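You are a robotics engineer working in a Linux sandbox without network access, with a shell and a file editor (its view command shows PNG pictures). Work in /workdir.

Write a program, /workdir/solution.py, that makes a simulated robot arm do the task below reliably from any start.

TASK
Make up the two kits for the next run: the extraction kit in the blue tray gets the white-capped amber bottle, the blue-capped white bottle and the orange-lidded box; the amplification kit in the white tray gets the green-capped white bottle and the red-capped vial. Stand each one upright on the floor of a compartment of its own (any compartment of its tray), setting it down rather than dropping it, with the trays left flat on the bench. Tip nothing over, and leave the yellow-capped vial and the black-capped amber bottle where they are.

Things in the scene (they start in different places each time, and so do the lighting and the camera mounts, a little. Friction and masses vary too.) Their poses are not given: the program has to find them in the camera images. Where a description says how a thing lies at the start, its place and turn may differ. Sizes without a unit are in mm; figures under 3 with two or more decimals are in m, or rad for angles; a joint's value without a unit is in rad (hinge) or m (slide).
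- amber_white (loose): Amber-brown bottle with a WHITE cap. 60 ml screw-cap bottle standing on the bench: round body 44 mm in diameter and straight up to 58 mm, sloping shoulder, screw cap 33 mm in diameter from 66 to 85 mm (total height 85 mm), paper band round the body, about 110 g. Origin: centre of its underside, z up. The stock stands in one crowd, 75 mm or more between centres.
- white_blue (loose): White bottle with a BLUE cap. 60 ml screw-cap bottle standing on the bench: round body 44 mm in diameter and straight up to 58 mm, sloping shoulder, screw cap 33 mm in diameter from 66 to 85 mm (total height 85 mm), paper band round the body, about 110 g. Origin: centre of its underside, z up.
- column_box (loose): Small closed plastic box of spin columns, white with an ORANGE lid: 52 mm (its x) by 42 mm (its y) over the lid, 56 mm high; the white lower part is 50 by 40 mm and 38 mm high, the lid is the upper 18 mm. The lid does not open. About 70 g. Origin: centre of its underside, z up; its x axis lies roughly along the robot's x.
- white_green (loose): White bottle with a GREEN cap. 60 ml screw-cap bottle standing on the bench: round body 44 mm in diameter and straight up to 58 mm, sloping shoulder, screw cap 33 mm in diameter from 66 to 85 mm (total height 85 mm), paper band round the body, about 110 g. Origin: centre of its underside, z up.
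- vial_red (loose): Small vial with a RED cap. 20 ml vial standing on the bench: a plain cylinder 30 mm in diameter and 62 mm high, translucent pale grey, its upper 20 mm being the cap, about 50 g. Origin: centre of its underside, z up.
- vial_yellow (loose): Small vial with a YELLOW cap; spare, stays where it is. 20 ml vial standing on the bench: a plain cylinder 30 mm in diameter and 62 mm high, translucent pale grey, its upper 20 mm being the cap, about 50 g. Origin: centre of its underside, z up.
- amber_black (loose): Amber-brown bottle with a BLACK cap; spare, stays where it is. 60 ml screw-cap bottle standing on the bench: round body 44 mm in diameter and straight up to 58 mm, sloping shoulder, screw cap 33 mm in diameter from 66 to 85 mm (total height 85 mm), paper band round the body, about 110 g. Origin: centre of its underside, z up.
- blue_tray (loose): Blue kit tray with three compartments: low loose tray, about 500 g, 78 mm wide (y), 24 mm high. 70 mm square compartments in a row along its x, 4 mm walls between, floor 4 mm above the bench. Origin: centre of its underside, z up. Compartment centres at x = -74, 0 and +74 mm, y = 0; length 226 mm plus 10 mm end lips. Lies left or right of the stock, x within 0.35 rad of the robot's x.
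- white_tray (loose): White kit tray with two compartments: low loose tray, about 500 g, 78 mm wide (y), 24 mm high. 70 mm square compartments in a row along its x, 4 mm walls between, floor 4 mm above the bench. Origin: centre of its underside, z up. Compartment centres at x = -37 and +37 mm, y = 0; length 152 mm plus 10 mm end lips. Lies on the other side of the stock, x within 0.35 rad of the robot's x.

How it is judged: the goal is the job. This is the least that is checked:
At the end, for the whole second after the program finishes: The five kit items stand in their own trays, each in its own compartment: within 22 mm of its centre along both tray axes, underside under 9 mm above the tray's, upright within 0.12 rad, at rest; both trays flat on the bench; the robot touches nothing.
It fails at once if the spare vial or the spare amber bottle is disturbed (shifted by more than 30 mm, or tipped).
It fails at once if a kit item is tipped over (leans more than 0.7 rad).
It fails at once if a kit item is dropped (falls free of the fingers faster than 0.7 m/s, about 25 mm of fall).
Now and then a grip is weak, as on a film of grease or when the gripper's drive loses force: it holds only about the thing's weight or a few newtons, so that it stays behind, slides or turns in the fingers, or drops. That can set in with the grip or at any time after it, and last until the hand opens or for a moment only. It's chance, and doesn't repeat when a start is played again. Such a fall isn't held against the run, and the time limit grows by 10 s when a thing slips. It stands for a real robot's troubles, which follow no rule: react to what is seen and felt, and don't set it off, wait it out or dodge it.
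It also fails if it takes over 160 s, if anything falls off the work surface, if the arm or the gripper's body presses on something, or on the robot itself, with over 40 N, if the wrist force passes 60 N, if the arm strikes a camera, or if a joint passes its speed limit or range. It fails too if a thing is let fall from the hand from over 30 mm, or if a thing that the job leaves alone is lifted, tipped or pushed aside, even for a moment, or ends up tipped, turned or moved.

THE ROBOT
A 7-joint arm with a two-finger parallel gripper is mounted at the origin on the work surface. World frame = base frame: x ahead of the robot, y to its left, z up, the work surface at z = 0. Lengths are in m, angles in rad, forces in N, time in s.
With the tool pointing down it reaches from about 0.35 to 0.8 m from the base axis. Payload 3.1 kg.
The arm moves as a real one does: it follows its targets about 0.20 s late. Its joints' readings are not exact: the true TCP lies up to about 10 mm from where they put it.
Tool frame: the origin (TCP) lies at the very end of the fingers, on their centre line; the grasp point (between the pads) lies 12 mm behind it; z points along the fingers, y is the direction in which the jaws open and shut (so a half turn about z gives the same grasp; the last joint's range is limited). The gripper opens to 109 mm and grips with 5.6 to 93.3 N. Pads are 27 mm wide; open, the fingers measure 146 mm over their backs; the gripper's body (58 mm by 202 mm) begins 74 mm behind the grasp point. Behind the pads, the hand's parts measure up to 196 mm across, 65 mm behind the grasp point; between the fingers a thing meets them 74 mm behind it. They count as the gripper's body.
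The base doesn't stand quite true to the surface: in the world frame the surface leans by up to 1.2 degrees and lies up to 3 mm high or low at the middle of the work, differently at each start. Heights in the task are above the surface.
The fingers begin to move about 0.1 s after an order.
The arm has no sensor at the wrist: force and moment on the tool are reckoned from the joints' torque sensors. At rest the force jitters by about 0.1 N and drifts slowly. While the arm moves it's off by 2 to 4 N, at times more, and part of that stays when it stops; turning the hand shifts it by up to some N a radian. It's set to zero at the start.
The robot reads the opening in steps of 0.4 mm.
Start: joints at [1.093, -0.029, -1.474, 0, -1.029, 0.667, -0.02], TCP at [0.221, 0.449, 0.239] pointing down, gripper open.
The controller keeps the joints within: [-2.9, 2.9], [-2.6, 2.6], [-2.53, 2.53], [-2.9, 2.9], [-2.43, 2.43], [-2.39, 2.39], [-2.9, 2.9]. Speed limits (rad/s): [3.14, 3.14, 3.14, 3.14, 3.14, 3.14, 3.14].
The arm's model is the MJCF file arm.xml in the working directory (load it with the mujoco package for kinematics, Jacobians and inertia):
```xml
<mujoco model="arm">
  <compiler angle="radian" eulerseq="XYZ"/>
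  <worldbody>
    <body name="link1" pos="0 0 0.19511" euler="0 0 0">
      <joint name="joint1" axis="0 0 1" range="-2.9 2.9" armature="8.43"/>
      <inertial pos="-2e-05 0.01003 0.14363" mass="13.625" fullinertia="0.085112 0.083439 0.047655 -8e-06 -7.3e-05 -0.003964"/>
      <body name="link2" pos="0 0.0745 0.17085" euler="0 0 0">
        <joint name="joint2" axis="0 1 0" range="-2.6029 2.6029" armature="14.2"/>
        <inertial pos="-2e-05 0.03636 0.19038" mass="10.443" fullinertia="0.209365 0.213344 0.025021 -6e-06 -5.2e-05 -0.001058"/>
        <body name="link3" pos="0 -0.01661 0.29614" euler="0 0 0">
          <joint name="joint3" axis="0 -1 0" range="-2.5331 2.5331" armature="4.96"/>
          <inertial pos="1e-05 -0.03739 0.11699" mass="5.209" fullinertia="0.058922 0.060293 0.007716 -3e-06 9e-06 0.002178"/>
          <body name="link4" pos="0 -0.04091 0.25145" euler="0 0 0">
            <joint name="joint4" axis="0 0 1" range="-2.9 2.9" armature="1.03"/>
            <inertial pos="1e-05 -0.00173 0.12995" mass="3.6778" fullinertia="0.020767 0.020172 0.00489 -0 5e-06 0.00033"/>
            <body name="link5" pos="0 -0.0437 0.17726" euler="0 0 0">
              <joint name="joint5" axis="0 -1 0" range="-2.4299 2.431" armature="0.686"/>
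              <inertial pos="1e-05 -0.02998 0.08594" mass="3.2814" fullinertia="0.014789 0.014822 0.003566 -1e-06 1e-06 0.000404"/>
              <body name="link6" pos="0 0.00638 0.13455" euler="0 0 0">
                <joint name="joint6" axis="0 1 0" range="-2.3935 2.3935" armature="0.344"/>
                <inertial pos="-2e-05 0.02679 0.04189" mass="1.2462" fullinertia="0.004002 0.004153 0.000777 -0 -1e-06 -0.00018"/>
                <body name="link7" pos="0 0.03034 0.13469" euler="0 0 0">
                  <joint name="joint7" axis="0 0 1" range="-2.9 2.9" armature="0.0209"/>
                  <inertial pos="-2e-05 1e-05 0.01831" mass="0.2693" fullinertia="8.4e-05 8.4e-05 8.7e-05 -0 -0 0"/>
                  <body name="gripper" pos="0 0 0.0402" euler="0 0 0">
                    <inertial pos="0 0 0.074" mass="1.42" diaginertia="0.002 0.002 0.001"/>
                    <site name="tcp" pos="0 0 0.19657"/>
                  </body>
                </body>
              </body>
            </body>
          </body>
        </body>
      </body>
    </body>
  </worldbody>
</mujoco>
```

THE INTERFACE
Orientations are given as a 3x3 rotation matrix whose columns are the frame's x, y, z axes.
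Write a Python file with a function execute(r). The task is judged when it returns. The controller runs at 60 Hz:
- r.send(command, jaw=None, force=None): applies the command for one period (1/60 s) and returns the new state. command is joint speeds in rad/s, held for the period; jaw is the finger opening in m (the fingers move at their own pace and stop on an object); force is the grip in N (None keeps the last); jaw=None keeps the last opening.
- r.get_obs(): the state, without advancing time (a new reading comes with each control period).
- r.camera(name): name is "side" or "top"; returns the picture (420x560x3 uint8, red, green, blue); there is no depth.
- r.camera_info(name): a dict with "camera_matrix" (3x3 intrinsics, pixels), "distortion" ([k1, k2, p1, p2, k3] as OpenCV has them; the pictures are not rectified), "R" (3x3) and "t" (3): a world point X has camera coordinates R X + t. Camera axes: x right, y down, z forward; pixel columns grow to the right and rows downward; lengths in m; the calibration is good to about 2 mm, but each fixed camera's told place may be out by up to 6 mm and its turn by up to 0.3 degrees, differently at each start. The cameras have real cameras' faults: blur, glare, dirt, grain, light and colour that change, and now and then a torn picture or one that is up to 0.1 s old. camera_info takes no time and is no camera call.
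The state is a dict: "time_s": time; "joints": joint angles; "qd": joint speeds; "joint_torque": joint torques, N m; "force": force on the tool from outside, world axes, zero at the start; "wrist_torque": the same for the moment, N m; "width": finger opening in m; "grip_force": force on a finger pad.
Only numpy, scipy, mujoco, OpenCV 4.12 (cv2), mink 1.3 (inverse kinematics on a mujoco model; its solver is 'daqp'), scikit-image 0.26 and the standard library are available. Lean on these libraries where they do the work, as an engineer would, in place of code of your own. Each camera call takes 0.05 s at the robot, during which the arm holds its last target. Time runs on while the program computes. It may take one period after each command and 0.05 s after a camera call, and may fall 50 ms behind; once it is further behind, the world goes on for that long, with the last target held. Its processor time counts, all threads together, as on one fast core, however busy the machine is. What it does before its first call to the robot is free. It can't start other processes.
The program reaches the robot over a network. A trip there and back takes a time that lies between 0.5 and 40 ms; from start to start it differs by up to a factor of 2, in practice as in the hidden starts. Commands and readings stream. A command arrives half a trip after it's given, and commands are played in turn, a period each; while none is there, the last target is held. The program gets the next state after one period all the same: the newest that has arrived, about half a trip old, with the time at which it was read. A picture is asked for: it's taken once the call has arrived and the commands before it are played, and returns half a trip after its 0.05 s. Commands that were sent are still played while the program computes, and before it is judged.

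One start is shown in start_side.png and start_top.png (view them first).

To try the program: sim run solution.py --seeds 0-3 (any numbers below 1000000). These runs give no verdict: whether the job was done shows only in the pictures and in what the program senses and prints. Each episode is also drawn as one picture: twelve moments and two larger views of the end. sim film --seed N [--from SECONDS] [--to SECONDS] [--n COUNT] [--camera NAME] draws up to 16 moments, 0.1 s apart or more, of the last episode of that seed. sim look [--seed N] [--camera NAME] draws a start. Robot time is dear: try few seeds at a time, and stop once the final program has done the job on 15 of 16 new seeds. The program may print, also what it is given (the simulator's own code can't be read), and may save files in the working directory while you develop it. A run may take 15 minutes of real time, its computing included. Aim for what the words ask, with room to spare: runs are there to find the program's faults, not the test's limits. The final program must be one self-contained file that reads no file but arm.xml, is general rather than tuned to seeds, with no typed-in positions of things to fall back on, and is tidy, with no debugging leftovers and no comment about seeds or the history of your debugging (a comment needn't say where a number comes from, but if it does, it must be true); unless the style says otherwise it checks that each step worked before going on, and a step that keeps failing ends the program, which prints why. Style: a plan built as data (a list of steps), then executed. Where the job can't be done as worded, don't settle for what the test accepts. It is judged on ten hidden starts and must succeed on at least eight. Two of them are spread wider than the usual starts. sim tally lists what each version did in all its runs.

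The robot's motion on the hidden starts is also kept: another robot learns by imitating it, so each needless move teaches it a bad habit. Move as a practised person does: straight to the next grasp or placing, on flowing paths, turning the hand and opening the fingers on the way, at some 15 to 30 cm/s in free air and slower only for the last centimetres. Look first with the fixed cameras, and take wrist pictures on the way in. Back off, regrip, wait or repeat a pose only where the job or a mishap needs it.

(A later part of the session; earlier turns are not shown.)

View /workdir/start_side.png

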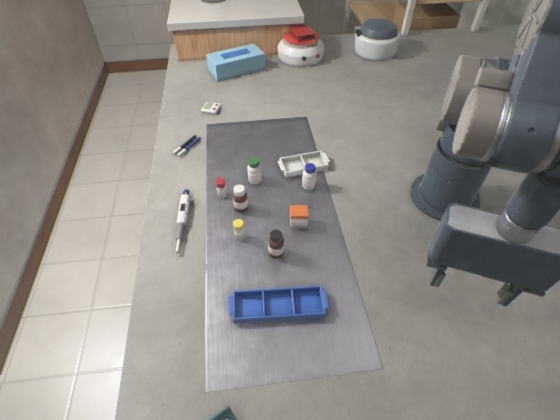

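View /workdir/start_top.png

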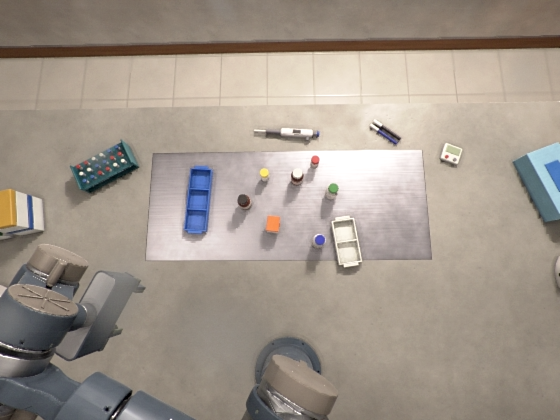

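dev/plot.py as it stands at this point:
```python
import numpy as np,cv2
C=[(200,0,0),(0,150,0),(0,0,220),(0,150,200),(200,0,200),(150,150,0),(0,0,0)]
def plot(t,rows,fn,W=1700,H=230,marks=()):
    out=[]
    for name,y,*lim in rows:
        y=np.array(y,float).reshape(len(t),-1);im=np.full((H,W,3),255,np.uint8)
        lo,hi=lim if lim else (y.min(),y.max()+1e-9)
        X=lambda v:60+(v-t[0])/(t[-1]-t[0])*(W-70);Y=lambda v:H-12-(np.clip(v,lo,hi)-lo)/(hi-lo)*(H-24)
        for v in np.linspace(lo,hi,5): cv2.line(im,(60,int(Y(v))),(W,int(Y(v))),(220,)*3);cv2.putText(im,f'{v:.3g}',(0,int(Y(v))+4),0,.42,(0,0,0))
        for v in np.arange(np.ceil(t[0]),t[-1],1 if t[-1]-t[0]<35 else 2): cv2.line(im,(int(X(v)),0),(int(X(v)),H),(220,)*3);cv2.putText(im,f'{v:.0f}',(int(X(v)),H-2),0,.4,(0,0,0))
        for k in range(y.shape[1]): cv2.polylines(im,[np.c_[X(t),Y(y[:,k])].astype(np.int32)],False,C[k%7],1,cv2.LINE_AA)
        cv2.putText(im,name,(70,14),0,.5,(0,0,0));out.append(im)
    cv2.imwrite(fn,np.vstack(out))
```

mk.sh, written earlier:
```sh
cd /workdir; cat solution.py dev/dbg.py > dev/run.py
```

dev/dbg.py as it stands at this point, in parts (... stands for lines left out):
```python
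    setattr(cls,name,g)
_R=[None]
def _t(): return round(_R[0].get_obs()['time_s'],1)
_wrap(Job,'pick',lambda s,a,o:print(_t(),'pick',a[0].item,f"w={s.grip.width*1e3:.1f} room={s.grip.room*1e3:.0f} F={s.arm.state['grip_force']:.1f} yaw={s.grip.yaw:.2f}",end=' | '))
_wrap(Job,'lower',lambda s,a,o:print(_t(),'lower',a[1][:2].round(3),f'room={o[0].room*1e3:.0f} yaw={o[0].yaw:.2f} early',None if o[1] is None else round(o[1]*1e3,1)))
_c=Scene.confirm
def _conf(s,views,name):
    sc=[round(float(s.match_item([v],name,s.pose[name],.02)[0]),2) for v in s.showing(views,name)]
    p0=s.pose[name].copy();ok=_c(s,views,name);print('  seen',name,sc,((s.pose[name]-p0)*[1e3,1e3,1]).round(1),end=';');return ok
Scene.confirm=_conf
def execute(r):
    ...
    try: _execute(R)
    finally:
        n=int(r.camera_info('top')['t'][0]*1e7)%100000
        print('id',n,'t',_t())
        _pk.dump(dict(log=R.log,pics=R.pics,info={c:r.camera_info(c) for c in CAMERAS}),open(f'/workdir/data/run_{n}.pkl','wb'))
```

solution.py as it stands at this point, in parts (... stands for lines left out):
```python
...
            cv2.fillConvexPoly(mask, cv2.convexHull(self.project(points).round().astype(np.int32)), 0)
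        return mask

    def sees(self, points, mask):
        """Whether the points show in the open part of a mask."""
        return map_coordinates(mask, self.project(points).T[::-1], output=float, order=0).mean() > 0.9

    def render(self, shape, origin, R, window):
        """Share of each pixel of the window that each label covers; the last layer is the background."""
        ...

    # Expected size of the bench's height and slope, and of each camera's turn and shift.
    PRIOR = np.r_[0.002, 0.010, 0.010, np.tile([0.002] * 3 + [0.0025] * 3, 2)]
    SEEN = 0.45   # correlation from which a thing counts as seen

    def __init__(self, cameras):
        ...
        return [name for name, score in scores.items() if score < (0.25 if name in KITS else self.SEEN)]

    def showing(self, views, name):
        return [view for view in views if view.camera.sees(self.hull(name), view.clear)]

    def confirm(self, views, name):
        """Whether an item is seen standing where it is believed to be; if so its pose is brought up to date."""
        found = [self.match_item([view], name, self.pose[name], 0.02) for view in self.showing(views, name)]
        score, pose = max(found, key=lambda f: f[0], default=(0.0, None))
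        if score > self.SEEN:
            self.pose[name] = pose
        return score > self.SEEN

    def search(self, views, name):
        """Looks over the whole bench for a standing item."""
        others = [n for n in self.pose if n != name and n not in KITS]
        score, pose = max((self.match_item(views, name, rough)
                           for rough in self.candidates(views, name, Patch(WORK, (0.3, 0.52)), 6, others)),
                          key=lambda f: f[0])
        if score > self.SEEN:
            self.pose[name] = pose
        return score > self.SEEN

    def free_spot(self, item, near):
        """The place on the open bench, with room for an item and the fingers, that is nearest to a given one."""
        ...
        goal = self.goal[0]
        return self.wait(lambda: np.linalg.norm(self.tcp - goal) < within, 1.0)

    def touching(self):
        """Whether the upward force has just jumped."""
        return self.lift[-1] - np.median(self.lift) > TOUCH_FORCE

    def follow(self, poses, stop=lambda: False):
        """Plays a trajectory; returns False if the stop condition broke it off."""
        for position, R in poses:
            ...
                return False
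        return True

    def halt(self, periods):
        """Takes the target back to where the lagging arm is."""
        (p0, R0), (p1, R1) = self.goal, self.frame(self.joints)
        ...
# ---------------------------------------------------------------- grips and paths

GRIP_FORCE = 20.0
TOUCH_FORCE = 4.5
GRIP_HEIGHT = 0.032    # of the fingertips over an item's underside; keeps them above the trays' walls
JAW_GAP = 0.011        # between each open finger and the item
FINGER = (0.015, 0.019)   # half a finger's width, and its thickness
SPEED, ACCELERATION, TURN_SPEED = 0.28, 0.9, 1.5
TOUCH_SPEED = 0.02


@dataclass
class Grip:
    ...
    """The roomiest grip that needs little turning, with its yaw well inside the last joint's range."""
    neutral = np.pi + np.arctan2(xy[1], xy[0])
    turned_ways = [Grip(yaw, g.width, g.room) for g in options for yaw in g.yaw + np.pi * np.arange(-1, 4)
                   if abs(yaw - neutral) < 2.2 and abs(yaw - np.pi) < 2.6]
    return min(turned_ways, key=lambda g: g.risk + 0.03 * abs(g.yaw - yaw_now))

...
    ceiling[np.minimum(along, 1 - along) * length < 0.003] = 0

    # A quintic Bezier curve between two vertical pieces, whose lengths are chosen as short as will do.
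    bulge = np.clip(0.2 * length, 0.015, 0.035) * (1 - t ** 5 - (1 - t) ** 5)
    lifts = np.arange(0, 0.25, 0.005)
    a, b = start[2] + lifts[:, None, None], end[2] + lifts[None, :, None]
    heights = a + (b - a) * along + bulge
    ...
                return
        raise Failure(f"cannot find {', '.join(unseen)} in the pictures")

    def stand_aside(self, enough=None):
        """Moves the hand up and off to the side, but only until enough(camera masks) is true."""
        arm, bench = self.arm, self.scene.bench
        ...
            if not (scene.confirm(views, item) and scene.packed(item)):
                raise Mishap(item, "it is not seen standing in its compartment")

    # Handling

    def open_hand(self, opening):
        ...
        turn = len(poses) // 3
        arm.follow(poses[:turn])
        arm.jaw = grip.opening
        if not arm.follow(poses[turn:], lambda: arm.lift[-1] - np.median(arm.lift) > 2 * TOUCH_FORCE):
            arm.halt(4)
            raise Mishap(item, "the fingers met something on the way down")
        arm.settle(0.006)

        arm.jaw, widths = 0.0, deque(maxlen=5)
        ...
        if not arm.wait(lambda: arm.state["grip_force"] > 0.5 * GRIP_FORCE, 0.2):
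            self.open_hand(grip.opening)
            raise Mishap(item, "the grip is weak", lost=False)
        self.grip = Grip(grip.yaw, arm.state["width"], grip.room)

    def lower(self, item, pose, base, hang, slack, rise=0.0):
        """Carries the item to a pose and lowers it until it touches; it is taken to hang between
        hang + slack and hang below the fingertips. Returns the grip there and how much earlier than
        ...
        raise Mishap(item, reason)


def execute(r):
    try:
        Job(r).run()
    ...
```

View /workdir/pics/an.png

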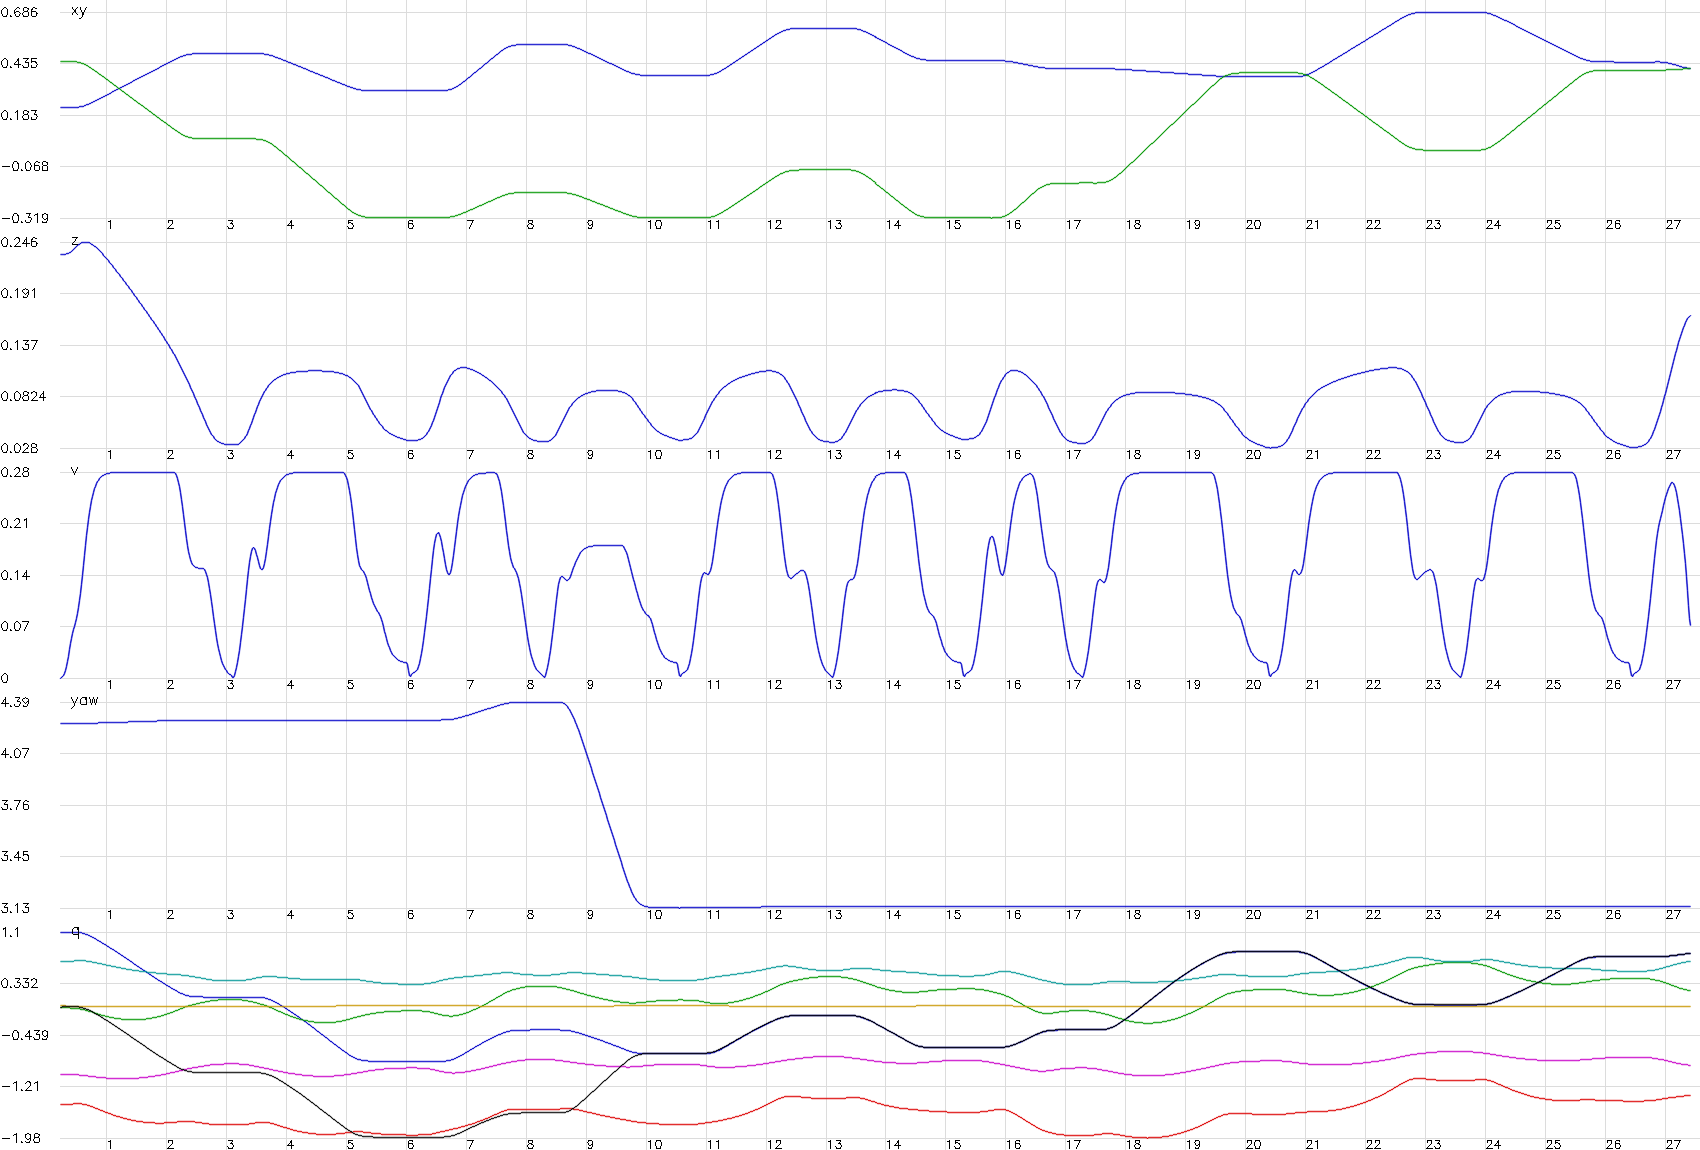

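```bash
cd /workdir; python - <<'E'
s=open('solution.py').read()
s=s.replace('''    bulge = np.clip(0.2 * length, 0.015, 0.035) * (1 - t ** 5 - (1 - t) ** 5)
''','''    bulge = np.clip(0.2 * length, 0.015, 0.035) * ((start[2] < HIGH) * (1 - along - (1 - t) ** 5)
                                                   + (end[2] < HIGH) * (along - t ** 5))
''').replace('''TOUCH_SPEED = 0.02
''','''TOUCH_SPEED = 0.02
HIGH = 0.15            # from this height the empty hand is in free air
''')
open('solution.py','w').write(s)
E
sh dev/mk.sh; sim run dev/run.py --seeds 0-3
```

```text
seed 0: ran (28.29 s, 0.78 s of it while the program computed)
  peaks (forces smoothed over 0.04 s; joint_speed as a share of its limit): {'wrist_N': 16.99, 'joint_speed': 0.25}
  printed:
    3.5 pick vial_red w=29.4 room=60 F=20.0 yaw=4.28 | 5.1 lower [0.451 0.28 ] room=167 yaw=4.28 early 1.5
    7.3 pick column_box w=51.9 room=91 F=20.0 yaw=4.16 | 10.5 lower [ 0.486 -0.303] room=168 yaw=4.70 early 5.6
    13.1 pick white_blue w=43.1 room=16 F=20.0 yaw=4.71 | 15.5 lower [ 0.56  -0.304] room=17 yaw=3.67 early 2.8
    17.9 pick white_green w=43.4 room=83 F=20.0 yaw=3.67 | 20.6 lower [0.377 0.278] room=35 yaw=3.67 early 0.5
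    23.3 pick amber_white w=43.4 room=42 F=20.0 yaw=3.67 | 25.8 lower [ 0.412 -0.302] room=17 yaw=3.67 early 3.4
      seen amber_white [0.63] [-2. -6.  0.];  seen white_blue [0.65] [ 2. -6.  0.];  seen column_box [0.84] [ 0. -6.  0.];  seen white_green [0.49, 0.69] [ 2. -2.  0.];  seen vial_red [0.72, 0.79] [ 0. -2.  0.];Both kits are made up.
    id 86003 t 26.9
seed 1: ran (30.66 s, 0.56 s of it while the program computed)
  peaks (forces smoothed over 0.04 s; joint_speed as a share of its limit): {'wrist_N': 14.18, 'joint_speed': 0.31}
  printed:
    4.1 pick white_blue w=43.1 room=50 F=20.0 yaw=4.28 | 7.1 lower [0.482 0.335] room=113 yaw=4.28 early 3.2
    9.4 pick column_box w=42.0 room=73 F=20.0 yaw=3.59 | 11.2 lower [0.556 0.341] room=37 yaw=3.22 early 2.2
    13.8 pick white_green w=43.4 room=45 F=20.0 yaw=3.23 | 16.2 lower [ 0.668 -0.25 ] room=108 yaw=3.23 early -0.9
    18.6 pick vial_red w=29.4 room=15 F=19.9 yaw=3.40 | 20.4 lower [ 0.594 -0.248] room=34 yaw=3.40 early 0.9
    22.6 pick amber_white w=43.4 room=48 F=20.0 yaw=3.40 | 25.8 lower [0.408 0.33 ] room=36 yaw=3.40 early 3.6
      seen amber_white [] [0. 0. 0.];inspect went wrong, amber_white: it is not seen standing in its compartment
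      seen amber_white [0.64, 0.57] [2. 4. 0.];  seen column_box [0.79, 0.78] [0. 4. 0.];  seen white_green [0.74, 0.82] [0. 0. 0.];  seen white_blue [0.61, 0.51] [4. 4. 0.];  seen vial_yellow [0.86, 0.79] [2. 0. 0.];  seen vial_red [0.91, 0.87] [0. 0. 0.];  seen amber_black [0.85, 0.87] [0. 0. 0.];  seen amber_white [0.67, 0.59] [0. 2. 0.];  seen white_blue [0.59, 0.51] [2. 4. 0.];  seen column_box [0.79, 0.78] [0. 2. 0.];  seen white_green [0.75, 0.81] [0. 0. 0.];  seen vial_red [0.87, 0.84] [ 0. -2.  0.];Both kits are made up.
    id 77471 t 29.4
seed 2: ran (36.33 s, 1.02 s of it while the program computed)
  peaks (forces smoothed over 0.04 s; joint_speed as a share of its limit): {'wrist_N': 23.17, 'joint_speed': 0.39}
  printed:
    3.5 pick vial_red w=29.4 room=42 F=20.0 yaw=4.28 | 4.1 lower [0.36  0.431] room=259 yaw=4.28 early None
    place went wrong, vial_red: it slipped in the fingers
      seen vial_red [0.77, 0.92] [ 4. -4.  0.];  seen column_box [0.92, 0.93] [0. 0. 0.];  seen white_green [0.63, 0.88] [0. 0. 0.];  seen white_blue [0.71, 0.93] [0. 0. 0.];  seen vial_yellow [0.8, 0.87] [0. 0. 0.];  seen amber_white [0.85, 0.79] [0. 0. 0.];  seen amber_black [0.8, 0.78] [0. 0. 0.];9.7 pick vial_red w=29.4 room=40 F=19.9 yaw=4.28 | 11.6 lower [0.359 0.43 ] room=260 yaw=4.28 early 9.3
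    14.8 pick white_green w=43.1 room=54 F=20.0 yaw=4.28 | 17.1 lower [0.432 0.427] room=16 yaw=4.01 early 6.9
    19.8 pick white_blue w=43.4 room=77 F=20.0 yaw=4.01 | 23.5 lower [ 0.465 -0.355] room=198 yaw=4.01 early -2.4
    26.4 pick amber_white w=43.4 room=44 F=20.0 yaw=4.01 | 29.0 lower [ 0.391 -0.351] room=17 yaw=3.84 early 0.7
    31.6 pick column_box w=42.0 room=155 F=20.0 yaw=3.09 | 33.8 lower [ 0.317 -0.347] room=37 yaw=3.08 early -0.2
      seen amber_white [0.6] [ 2. -6.  0.];  seen white_blue [0.6, 0.66] [ 2. -6.  0.];  seen column_box [0.84] [-4.  0.  0.];  seen white_green [0.49, 0.87] [ 4. -4.  0.];  seen vial_red [0.56, 0.87] [ 6. -4.  0.];Both kits are made up.
    id 96983 t 35.0
seed 3: ran (27.98 s, 0.76 s of it while the program computed)
  peaks (forces smoothed over 0.04 s; joint_speed as a share of its limit): {'wrist_N': 19.58, 'joint_speed': 0.25}
  printed:
    3.5 pick vial_red w=29.1 room=16 F=20.0 yaw=4.45 | 5.1 lower [0.42  0.289] room=119 yaw=4.45 early 3.0
    7.4 pick column_box w=51.9 room=26 F=20.0 yaw=4.72 | 10.5 lower [ 0.363 -0.195] room=121 yaw=4.56 early -2.7
    12.8 pick amber_white w=43.4 room=97 F=20.0 yaw=4.54 | 14.6 lower [ 0.509 -0.218] room=70 yaw=4.54 early -1.0
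    17.0 pick white_green w=43.1 room=44 F=20.0 yaw=4.54 | 19.9 lower [0.492 0.305] room=16 yaw=4.28 early 7.9
    22.6 pick white_blue w=43.1 room=73 F=20.0 yaw=4.28 | 25.5 lower [ 0.436 -0.207] room=15 yaw=3.58 early -1.7
      seen amber_white [0.6] [2. 0. 0.];  seen white_blue [0.66] [ 2. -8.  0.];  seen column_box [0.84] [0. 0. 0.];  seen white_green [0.4, 0.77] [ 4. -4.  0.];  seen vial_red [0.78, 0.86] [ 2. -2.  0.];Both kits are made up.
    id 29290 t 26.7
seed 0 drawn, picture: /workdir/pics/film_37_0.png
seed 1 drawn, picture: /workdir/pics/film_37_1.png
seed 2 drawn, picture: /workdir/pics/film_37_2.png
seed 3 drawn, picture: /workdir/pics/film_37_3.png
4 run
```

```bash
cd /workdir; cat > dev/lg.py <<'E'
import sys,pickle; sys.path[:0]=['.','dev']
from solution import *; from plot import plot
d=pickle.load(open(f'data/run_{sys.argv[1]}.pkl','rb'));L=d['log']
if len(sys.argv)>2: L=[l for l in L if float(sys.argv[2])<l[2]['time_s']<float(sys.argv[3])]
class R:
    get_obs=lambda s:L[0][2]
A=Arm(R());O=[l[2] for l in L];t=np.array([o['time_s'] for o in O]);p=np.array([A.frame(o['joints']-A.sag(o['joints']))[0] for o in O])
plot(t,[('xy',p[:,:2]),('z',p[:,2]),('v',np.linalg.norm(np.gradient(p,t,axis=0),axis=1)),('F',[o['force'] for o in O]),('w',[[o['width']*1e3,l[1]*1e3] for o,l in zip(O,L)]),('grip',[o['grip_force'] for o in O])],'pics/an.png')
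E
python dev/lg.py 96983 0 18
```

View /workdir/pics/an.png

View /workdir/pics/film_37_2.png

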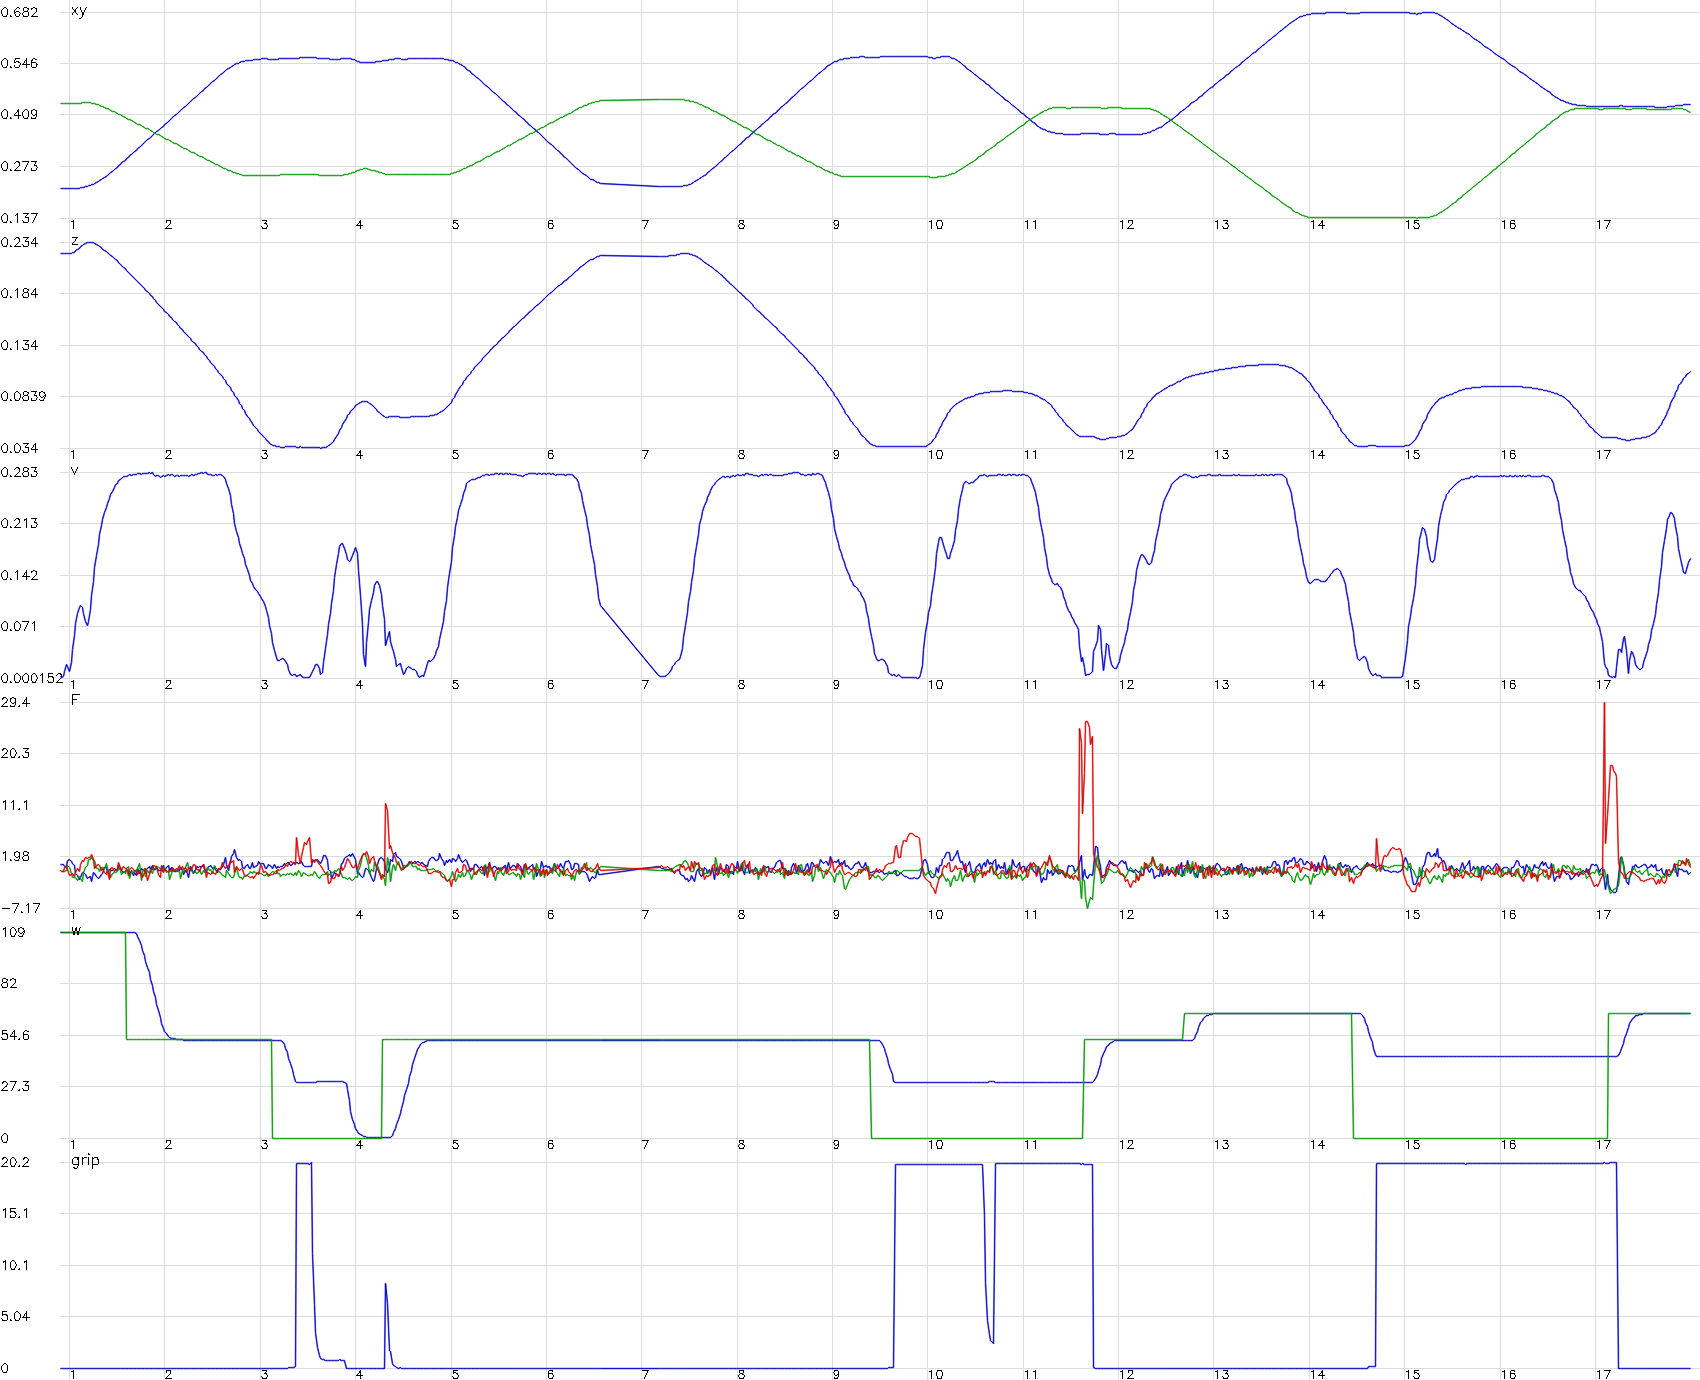

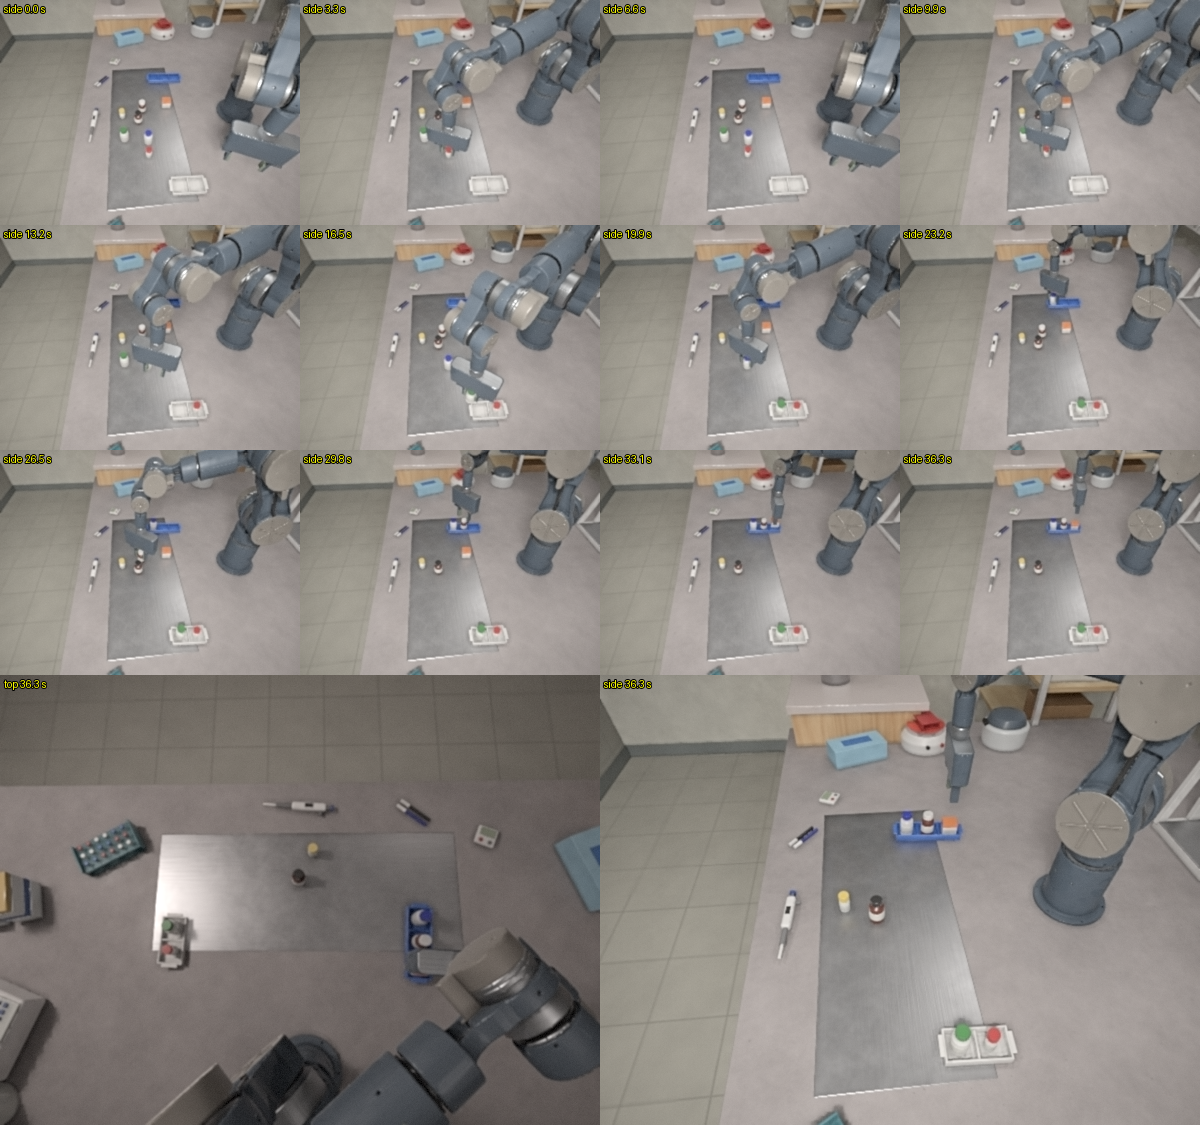

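```bash
cd /workdir; python - <<'E'
s=open('solution.py').read()
def rep(a,b):
    global s
    assert s.count(a)==1,(s.count(a),a); s=s.replace(a,b)
def between(a,b,new):
    global s
    i=s.index(a);j=s.index(b,i); s=s[:i]+new+s[j:]
rep('''    def sees(self, points, mask):
        """Whether the points show in the open part of a mask."""
        return map_coordinates(mask, self.project(points).T[::-1], output=float, order=0).mean() > 0.9
''','''    def sees(self, points, mask):
        """The share of the points that show in the open part of a mask."""
        return map_coordinates(mask, self.project(points).T[::-1], output=float, order=0).mean()
''')
rep("view.camera.sees(self.hull(name), view.clear)]","view.camera.sees(self.hull(name), view.clear) > 0.7]")
between('    def touching(self):','    def follow(','''    @property
    def push(self):
        """By how much the upward force on the tool has just jumped."""
        return self.lift[-1] - np.median(self.lift)

''')
between('    def halt(self','# ------','''    def ease(self):
        """Takes the target back to where the lagging arm is, so that it stops pressing."""
        (goal, R), tcp = self.goal, self.tcp
        self.follow([((goal + tcp) / 2, R), (tcp, R)])


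''')
between('    def stand_aside','    # Handling','''    def stand_aside(self, names=None):
        """Moves the hand up and off to the side; given names, only until a camera shows each of them."""
        arm, scene = self.arm, self.scene
        start, R = arm.goal
        aside, yaw = np.array([0.22, np.copysign(0.45, start[1]), 0.22]), yaw_of(R)
        neutral = np.pi + np.arctan2(aside[1], aside[0])
        yaws = np.linspace(yaw, np.clip(yaw, neutral - YAW_RANGE, neutral + YAW_RANGE), 9)
        stops = np.linspace(np.r_[start[:2], HIGH], aside, 9)
        postures = arm.foresee(zip(stops, (scene.bench.frame(y) @ DOWN for y in yaws)))
        for stop, end_yaw, joints in zip(stops, yaws, postures):
            masks = [(camera, camera.outside(arm.hulls(joints))) for camera in scene.cameras]
            if names and all(any(c.sees(scene.hull(name), mask) > 0.95 for c, mask in masks) for name in names):
                break
        arm.follow(trajectory(arch(scene, start, stop, (yaw, end_yaw), arm.jaw), scene.bench))
        arm.settle(0.004)

    def look_for(self, item):
        """Finds a lost item again, and whatever it may have pushed."""
        scene = self.scene
        self.stand_aside([item])
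        views = self.look(2)
        if scene.confirm(views, item, scene.CLEARLY_SEEN):
            return
        self.stand_aside()
        views = self.look(3)
        for name in (item, *(n for n in scene.pose if n != item)):
            if name not in KITS:
                found = scene.confirm(views, name) or (name != item and not scene.showing(views, name))
                if not found and not scene.search(views, name) and name in TRAY_OF:
                    raise Failure(f"{name} is not seen standing anywhere")
            scene.measure(scene.showing(views, name), name)

    def inspect(self, _):
        scene = self.scene
        self.stand_aside(TRAY_OF)
        views = self.look(1)
        for item in TRAY_OF:
            if not (scene.confirm(views, item) and scene.packed(item)):
                raise Mishap(item, "it is not seen standing in its compartment")

''')
rep("abs(yaw - neutral) < 2.2","abs(yaw - neutral) < YAW_RANGE")
rep("HIGH = 0.15 ","YAW_RANGE = 2.2        # of the last joint, each way\nHIGH = 0.15 ")
rep("    SEEN = 0.45   # correlation from which a thing counts as seen","    SEEN, CLEARLY_SEEN = 0.45, 0.68   # correlations with the painted model")
rep("def confirm(self, views, name):","def confirm(self, views, name, least=SEEN):")
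rep('''        if score > self.SEEN:
            self.pose[name] = pose
        return score > self.SEEN

    def search''','''        if score > least:
            self.pose[name] = pose
        return score > least

    def search''')
rep('''lambda: arm.lift[-1] - np.median(arm.lift) > 2 * TOUCH_FORCE):
            arm.halt(4)''','''lambda: arm.push > 2 * TOUCH_FORCE):
            arm.ease()''')
rep("arm.settle(0.006)","arm.settle(0.005)")
rep('''        self.grip = Grip(grip.yaw, arm.state["width"], grip.room)
''','''        self.grip = Grip(grip.yaw, arm.state["width"], grip.room)
''')
between('    def lower(self','def execute','''    def slipped(self):
        return abs(self.arm.state["width"] - self.grip.width) > 0.003

    def weak(self):
        return self.arm.state["grip_force"] < WEAK_FORCE

    def lower(self, item, pose, slack, rise, trouble):
        """Carries the held item to a pose and lowers it until it touches. It may have slid down in the
        fingers by up to slack. Returns how much sooner than expected it touched, or None if trouble
        arose before it was over its place."""
        arm, scene, width = self.arm, self.scene, self.grip.width
        start, R = arm.goal
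        self.grip = grip = best_grip(grips(SHAPES[item], pose, scene.neighbours(item), width), pose, yaw_of(R))
        grip.width = width
        down = scene.bench.at(pose, scene.base(item, pose) + GRIP_HEIGHT)
        near = max(start[2] - down[2], 0) if np.linalg.norm((start - down)[:2]) < 0.006 else np.inf
        above = down + min(slack + TOUCH_ZONE, near) * UP
        path = arch(scene, start, above, (yaw_of(R), grip.yaw), width, item, GRIP_HEIGHT + slack, rise)
        path = np.vstack([path, np.r_[down - TOUCH_ZONE * UP, grip.yaw]])
        limits = [(TOUCH_ZONE + slack + RIM, 0.08), (2 * TOUCH_ZONE + slack, 0.05), (2 * TOUCH_ZONE, TOUCH_SPEED)]

        def arrived():
            return np.linalg.norm((arm.tcp - down)[:2]) < 0.008

        def stop():
            return arm.push > TOUCH_FORCE if arrived() else trouble()

        if arm.follow(trajectory(path, scene.bench, limits), stop):
            arm.wait(stop, 0.2)
        if not arrived():
            return None
        early = arm.tcp[2] - down[2]
        arm.ease()
        return early

    def place(self, step):
        arm, scene, item = self.arm, self.scene, step.item
        pose = scene.cell(*step.cell)
        early = self.lower(item, pose, 0.0, 0.035, lambda: self.slipped() or self.weak())
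        if early is None and arm.wait(lambda: not self.weak(), 0.1) and not self.slipped():
            early = self.lower(item, pose, 0.015, 0.0, lambda: self.slipped() or self.weak())
        if early is None:
            self.put_aside(item, "the grip gave way")
        if arm.state["width"] < EMPTY:
            scene.pose[item] = pose
            self.put_aside(item, "it slipped out over its compartment")
        if early > RIM - FLOOR - TOUCH_ZONE:
            self.put_aside(item, "it touched down too high")
        self.open_hand(self.grip.opening)
        scene.pose[item] = pose

    def put_aside(self, item, reason):
        """Gets an item that is no longer held properly out of the hand, standing on the open bench."""
        arm, scene, shape = self.arm, self.scene, SHAPES[item]
        if self.slipped():
            arm.wait(lambda: arm.state["width"] < EMPTY, 0.15)

        def empty():
            return arm.state["width"] < EMPTY

        if not empty():
            here = arm.goal[0][:2]
            xy = here if np.linalg.norm(here - scene.pose[item][:2]) < 0.006 else scene.free_spot(item, here)
            yaw = yaw_of(arm.goal[1]) + np.pi / 2 * (self.grip.width > sum(shape.half))
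            scene.pose[item] = np.r_[xy, yaw]
            self.lower(item, scene.pose[item], shape.height - GRIP_HEIGHT, 0.0, empty)
        lost = empty()
        self.open_hand(self.grip.opening)
        raise Mishap(item, reason, lost)


''')
rep("TOUCH_FORCE = 4.5\n","TOUCH_FORCE = 4.5\nWEAK_FORCE = 1.6       # a grip below this barely holds an item\nEMPTY = 0.022          # fingers closer than this hold nothing\n")
rep("TOUCH_SPEED = 0.02\n","TOUCH_SPEED = 0.025\nTOUCH_ZONE = 0.007     # how far a surface may be above or below where it is expected\n")
open('solution.py','w').write(s)
s=open('dev/dbg.py').read()
rep("""f'room={o[0].room*1e3:.0f} yaw={o[0].yaw:.2f} early',None if o[1] is None else round(o[1]*1e3,1)))""","""f'room={s.grip.room*1e3:.0f} yaw={s.grip.yaw:.2f} early',None if o is None else round(o*1e3,1)))""")
rep("a[0].item,f","a[0].item,s.scene.pose[a[0].item][:2].round(3),f")
rep("def _conf(s,views,name):","def _conf(s,views,name,*a):");rep("ok=_c(s,views,name)","ok=_c(s,views,name,*a)")
rep("        print('id'","""        g=np.array([[o['time_s'],o['grip_force'],o['width']] for c,j,o in R.log if j==0]);w=(g[:,1]<12)&(g[:,2]>.022)&(np.roll(g[:,1],1)>=12)&(g[:,0]-np.roll(g[:,0],1)<.1)
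        print('dips',[(round(float(g[i,0]),1),round(float(g[i:i+12,1].min()),1)) for i in np.flatnonzero(w)])
        print('id'""")
open('dev/dbg.py','w').write(s)
E
sh dev/mk.sh; python dev/fake.py 0 1 && sim run dev/run.py --seeds 4-11 | tee dev/r1.log
```

```text
0 T 25.8 vmax 2.08 rooms [60, 99, 91, 99, 16, 17, 83, 35, 42, 17] slow [1.44] zmax 0.147 q7 2.2
1 T 25.8 vmax 1.03 rooms [50, 99, 73, 37, 45, 99, 15, 34, 48, 36] slow [1.45] zmax 0.171 q7 1.3
seed 4: ran (31.41 s, 0.77 s of it while the program computed)
  peaks (forces smoothed over 0.04 s; joint_speed as a share of its limit): {'wrist_N': 16.85, 'joint_speed': 0.43}
  printed:
    3.4 pick white_blue [0.474 0.195] w=43.1 room=37 F=20.0 yaw=4.28 | 5.3 lower [0.466 0.381] room=199 yaw=4.28 early 1.2
    8.1 pick column_box [0.664 0.108] w=51.9 room=34 F=20.0 yaw=4.77 | 10.9 lower [0.54 0.38] room=37 yaw=3.13 early -0.5
    13.2 pick vial_red [0.563 0.139] w=29.1 room=120 F=20.0 yaw=3.14 | 16.5 lower [ 0.584 -0.391] room=196 yaw=3.14 early -1.6
    19.0 pick amber_white [ 0.685 -0.146] w=43.4 room=44 F=20.0 yaw=3.14 | 22.5 lower [0.392 0.381] room=37 yaw=3.14 early 2.3
    25.1 pick white_green [0.406 0.139] w=43.4 room=133 F=20.0 yaw=3.14 | 28.7 lower [ 0.511 -0.4  ] room=44 yaw=3.14 early -0.2
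      seen amber_white [0.69, 0.63] [4. 2. 0.];  seen white_blue [0.59, 0.34] [4. 4. 0.];  seen column_box [0.82, 0.7] [ 6.   0.  -1.6];  seen white_green [0.61] [ 6. -2.  0.];  seen vial_red [0.79, 0.71] [-4.  0.  0.];Both kits are made up.
    dips [(3.1, 0.0), (25.2, 8.0)]
    id 99458 t 30.1
seed 5: ran (31.84 s, 0.73 s of it while the program computed)
  peaks (forces smoothed over 0.04 s; joint_speed as a share of its limit): {'wrist_N': 16.47, 'joint_speed': 0.24}
  printed:
    4.0 pick column_box [0.6   0.011] w=51.9 room=89 F=20.0 yaw=4.28 | 6.7 lower [ 0.572 -0.329] room=113 yaw=4.51 early -0.5
    9.0 pick white_green [ 0.495 -0.151] w=43.4 room=17 F=20.0 yaw=4.54 | 12.2 lower [0.4   0.417] room=205 yaw=4.54 early 4.5
    14.9 pick white_blue [0.538 0.185] w=43.4 room=17 F=20.0 yaw=4.80 | 18.1 lower [ 0.5   -0.314] room=17 yaw=3.49 early -0.0
    20.4 pick vial_red [ 0.646 -0.197] w=29.4 room=33 F=19.9 yaw=3.49 | 23.6 lower [0.472 0.399] room=24 yaw=3.49 early 6.9
    26.3 pick amber_white [0.614 0.143] w=43.4 room=19 F=20.0 yaw=3.58 | 29.3 lower [ 0.428 -0.299] room=23 yaw=3.58 early 3.1
      seen amber_white [0.61] [-4. -4.  0.];  seen white_blue [0.69] [-2. -6.  0.];  seen column_box [0.85] [0. 0. 0.];  seen white_green [0.49, 0.69] [0. 0. 0.];  seen vial_red [0.71, 0.77] [ 4. -2.  0.];Both kits are made up.
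    dips [(3.7, 0.0)]
    id 89246 t 30.5
seed 6: ran (35.91 s, 1.12 s of it while the program computed)
  peaks (forces smoothed over 0.04 s; joint_speed as a share of its limit): {'wrist_N': 31.19, 'joint_speed': 0.24}
  printed:
    3.7 pick vial_red [0.529 0.138] w=29.1 room=45 F=20.0 yaw=4.28 | 5.6 lower [0.569 0.317] room=54 yaw=4.28 early -0.4
    8.3 pick white_green [0.6   0.027] w=43.4 room=65 F=20.0 yaw=4.28 | 10.4 lower [0.498 0.297] room=19 yaw=4.28 early 3.5
    12.6 pick column_box [0.61  0.199] w=42.0 room=58 F=20.0 yaw=3.89 | 16.1 lower [ 0.644 -0.387] room=276 yaw=3.11 early -3.0
    19.0 pick amber_white [ 0.509 -0.063] w=43.4 room=18 F=20.0 yaw=3.14 | 19.5 lower [ 0.496 -0.383] room=107 yaw=3.14 early None
    20.1 lower [ 0.508 -0.09 ] room=38 yaw=3.14 early 35.2
    place went wrong, amber_white: the grip gave way
    21.2 pick amber_white [ 0.508 -0.09 ] w=43.4 room=38 F=20.0 yaw=3.14 | 23.6 lower [ 0.496 -0.383] room=107 yaw=3.14 early -1.8
    26.8 pick white_blue [0.462 0.013] w=43.4 room=117 F=20.0 yaw=3.14 | 29.6 lower [ 0.57  -0.385] room=33 yaw=3.14 early -3.2
      seen amber_white [0.65, 0.54] [-6. -4.  0.];  seen white_blue [0.4] [0. 0. 0.];inspect went wrong, white_blue: it is not seen standing in its compartment
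      seen white_blue [0.43] [0. 0. 0.];  seen white_blue [0.58, 0.53] [ 4. -6.  0.];  seen column_box [0.82, 0.78] [ 0. -2.  0.];  seen white_green [0.73, 0.66] [4. 2. 0.];  seen vial_yellow [0.85, 0.82] [0. 0. 0.];  seen vial_red [0.76, 0.73] [4. 0. 0.];  seen amber_white [0.71, 0.56] [0. 0. 0.];  seen amber_black [0.85, 0.86] [0. 0. 0.];  seen amber_white [0.68, 0.56] [0. 0. 0.];  seen white_blue [0.58, 0.5] [ 4. -4.  0.];  seen column_box [0.82, 0.8] [0. 0. 0.];  seen white_green [0.74, 0.64] [0. 4. 0.];  seen vial_red [0.74, 0.74] [0. 0. 0.];Both kits are made up.
    dips [(3.4, 0.0), (19.2, 10.2)]
    id 69380 t 34.6
seed 7: ran (31.99 s, 0.62 s of it while the program computed)
  peaks (forces smoothed over 0.04 s; joint_speed as a share of its limit): {'wrist_N': 23.3, 'joint_speed': 0.44}
  printed:
    3.2 pick vial_red [0.48  0.202] w=29.1 room=57 F=19.9 yaw=4.28 | 7.1 lower [ 0.376 -0.412] room=183 yaw=4.28 early -2.6
    9.6 pick white_green [ 0.485 -0.22 ] w=43.4 room=60 F=20.0 yaw=4.28 | 11.5 lower [ 0.448 -0.395] room=16 yaw=4.28 early -0.2
    14.6 pick amber_white [ 0.629 -0.074] w=43.8 room=66 F=20.0 yaw=4.28 | 17.6 lower [0.361 0.378] room=247 yaw=4.28 early 5.0
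    20.4 pick column_box [0.605 0.15 ] w=51.9 room=84 F=20.0 yaw=4.81 | 22.9 lower [0.434 0.389] room=37 yaw=3.28 early 3.4
    26.1 pick white_blue [ 0.49  -0.044] w=43.4 room=24 F=20.0 yaw=3.32 | 29.4 lower [0.288 0.368] room=37 yaw=3.32 early 1.1
      seen amber_white [0.71, 0.67] [6. 2. 0.];  seen white_blue [0.57] [-2. -4.  0.];  seen column_box [0.77, 0.76] [8.  2.  1.3];  seen white_green [0.64, 0.73] [4. 0. 0.];  seen vial_red [0.86, 0.81] [ 4. -4.  0.];Both kits are made up.
    dips [(2.9, 0.0)]
    id 25779 t 30.7
seed 8: ran (32.22 s, 0.51 s of it while the program computed)
  peaks (forces smoothed over 0.04 s; joint_speed as a share of its limit): {'wrist_N': 21.9, 'joint_speed': 0.25}
  printed:
    3.4 pick vial_red [0.443 0.036] w=29.4 room=28 F=20.0 yaw=4.28 | 3.8 lower [ 0.483 -0.327] room=70 yaw=4.28 early None
    place went wrong, vial_red: the grip gave way
      seen vial_red [0.84] [0. 0. 0.];6.4 pick vial_red [0.443 0.036] w=29.4 room=28 F=20.0 yaw=4.28 | 9.3 lower [ 0.483 -0.327] room=70 yaw=4.28 early -0.7
    12.0 pick amber_white [ 0.588 -0.062] w=43.8 room=33 F=20.0 yaw=4.28 | 14.3 lower [0.46  0.203] room=79 yaw=4.28 early 3.9
    16.6 pick white_green [0.582 0.096] w=43.1 room=16 F=20.0 yaw=4.28 | 19.3 lower [ 0.553 -0.304] room=21 yaw=4.28 early 0.7
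    21.4 pick column_box [ 0.455 -0.192] w=51.9 room=69 F=20.0 yaw=4.02 | 24.2 lower [0.312 0.208] room=70 yaw=4.68 early 3.9
    26.9 pick white_blue [ 0.48  -0.046] w=43.1 room=155 F=20.0 yaw=4.71 | 29.3 lower [0.386 0.205] room=16 yaw=5.67 early 2.9
      seen amber_white [0.65, 0.5] [6. 0. 0.];  seen white_blue [0.58, 0.13] [0. 4. 0.];  seen column_box [0.85] [2. 0. 0.];  seen white_green [0.57, 0.65] [ 4. -6.  0.];  seen vial_red [0.77, 0.74] [ 0. -6.  0.];Both kits are made up.
    dips [(3.0, 0.0), (3.5, 2.1)]
    id 67992 t 30.9
seed 9: ran (33.75 s, 0.86 s of it while the program computed)
  peaks (forces smoothed over 0.04 s; joint_speed as a share of its limit): {'wrist_N': 15.2, 'joint_speed': 0.49}
  printed:
    4.1 pick white_blue [0.541 0.048] w=43.4 room=23 F=20.0 yaw=4.28 | 6.2 lower [0.561 0.295] room=74 yaw=4.28 early -0.5
    8.5 pick column_box [0.618 0.134] w=51.9 room=48 F=20.0 yaw=4.92 | 11.1 lower [0.633 0.276] room=37 yaw=2.88 early 0.6
    13.5 pick vial_red [0.625 0.017] w=29.4 room=100 F=20.0 yaw=2.88 | 16.1 lower [ 0.569 -0.358] room=279 yaw=2.88 early 2.4
    18.9 pick amber_white [ 0.477 -0.023] w=43.4 room=146 F=20.0 yaw=2.88 | 19.3 lower [0.49  0.314] room=28 yaw=2.88 early None
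    place went wrong, amber_white: the grip gave way
      seen amber_white [0.89] [0. 4. 0.];22.5 pick amber_white [ 0.477 -0.019] w=43.4 room=142 F=20.0 yaw=2.88 | 25.4 lower [0.49  0.314] room=28 yaw=2.88 early -0.8
    27.7 pick white_green [0.404 0.183] w=43.4 room=23 F=20.0 yaw=2.88 | 31.2 lower [ 0.642 -0.364] room=43 yaw=2.88 early -3.5
      seen amber_white [0.58, 0.63] [0. 4. 0.];  seen white_blue [0.35, 0.56] [ 2. -4.  0.];  seen column_box [0.68, 0.8] [ 0.   6.  -1.6];  seen white_green [0.81] [0. 6. 0.];  seen vial_red [0.83] [2. 6. 0.];Both kits are made up.
    dips [(3.8, 0.0), (19.1, 5.5)]
    id 92167 t 32.5
seed 10: ran (31.42 s, 0.86 s of it while the program computed)
  peaks (forces smoothed over 0.04 s; joint_speed as a share of its limit): {'wrist_N': 19.05, 'joint_speed': 0.26}
  printed:
    4.2 pick column_box [ 0.52  -0.051] w=51.9 room=64 F=20.0 yaw=4.46 | 6.8 lower [ 0.341 -0.294] room=99 yaw=4.54 early 3.3
    9.0 pick white_green [ 0.475 -0.196] w=43.4 room=78 F=20.0 yaw=4.54 | 12.3 lower [0.401 0.378] room=229 yaw=4.54 early 1.6
    15.1 pick amber_white [0.565 0.132] w=43.4 room=17 F=20.0 yaw=4.89 | 18.1 lower [ 0.414 -0.307] room=18 yaw=3.49 early 3.4
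    21.0 pick white_blue [ 0.694 -0.156] w=43.1 room=18 F=20.0 yaw=3.14 | 23.2 lower [ 0.487 -0.32 ] room=36 yaw=3.14 early 4.8
    25.8 pick vial_red [ 0.649 -0.089] w=29.4 room=105 F=20.0 yaw=3.14 | 28.9 lower [0.474 0.392] room=36 yaw=3.14 early 3.2
      seen amber_white [0.72] [0. 0. 0.];  seen white_blue [0.6] [ 0. -4.  0.];  seen column_box [0.86] [ 0. -2.  0.];  seen white_green [0.56] [6. 0. 0.];  seen vial_red [0.75] [0. 2. 0.];Both kits are made up.
    dips [(3.9, 0.0)]
    id 81580 t 30.1
seed 11: ran (30.07 s, 0.75 s of it while the program computed)
  peaks (forces smoothed over 0.04 s; joint_speed as a share of its limit): {'wrist_N': 16.38, 'joint_speed': 0.42}
  printed:
    3.5 pick amber_white [0.523 0.217] w=43.4 room=114 F=20.0 yaw=4.28 | 5.5 lower [0.442 0.412] room=257 yaw=4.28 early 1.7
    8.7 pick column_box [ 0.62  -0.022] w=51.9 room=21 F=20.0 yaw=4.81 | 11.9 lower [0.513 0.394] room=37 yaw=2.90 early 2.4
    14.8 pick vial_red [0.681 0.034] w=29.4 room=90 F=20.0 yaw=2.88 | 17.6 lower [ 0.603 -0.3  ] room=119 yaw=2.88 early 1.3
    19.9 pick white_green [ 0.624 -0.114] w=43.1 room=45 F=20.0 yaw=2.88 | 21.8 lower [ 0.53  -0.287] room=44 yaw=2.88 early 2.1
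    24.2 pick white_blue [ 0.545 -0.094] w=43.1 room=74 F=20.0 yaw=2.88 | 27.4 lower [0.37  0.429] room=37 yaw=2.88 early 2.7
      seen amber_white [0.65, 0.58] [4. 0. 0.];  seen white_blue [0.48] [-2. -2.  0.];  seen column_box [0.79, 0.77] [ 6.   0.  -1.6];  seen white_green [0.74, 0.62] [ 2. -4.  0.];  seen vial_red [0.84, 0.77] [ 4. -4.  0.];Both kits are made up.
    dips [(3.2, 0.0)]
    id 6175 t 28.8
seed 4 drawn, picture: /workdir/pics/film_45_4.png
seed 5 drawn, picture: /workdir/pics/film_45_5.png
seed 6 drawn, picture: /workdir/pics/film_45_6.png
seed 7 drawn, picture: /workdir/pics/film_45_7.png
seed 8 drawn, picture: /workdir/pics/film_45_8.png
seed 9 drawn, picture: /workdir/pics/film_45_9.png
seed 10 drawn, picture: /workdir/pics/film_45_10.png
seed 11 drawn, picture: /workdir/pics/film_45_11.png
8 run
```

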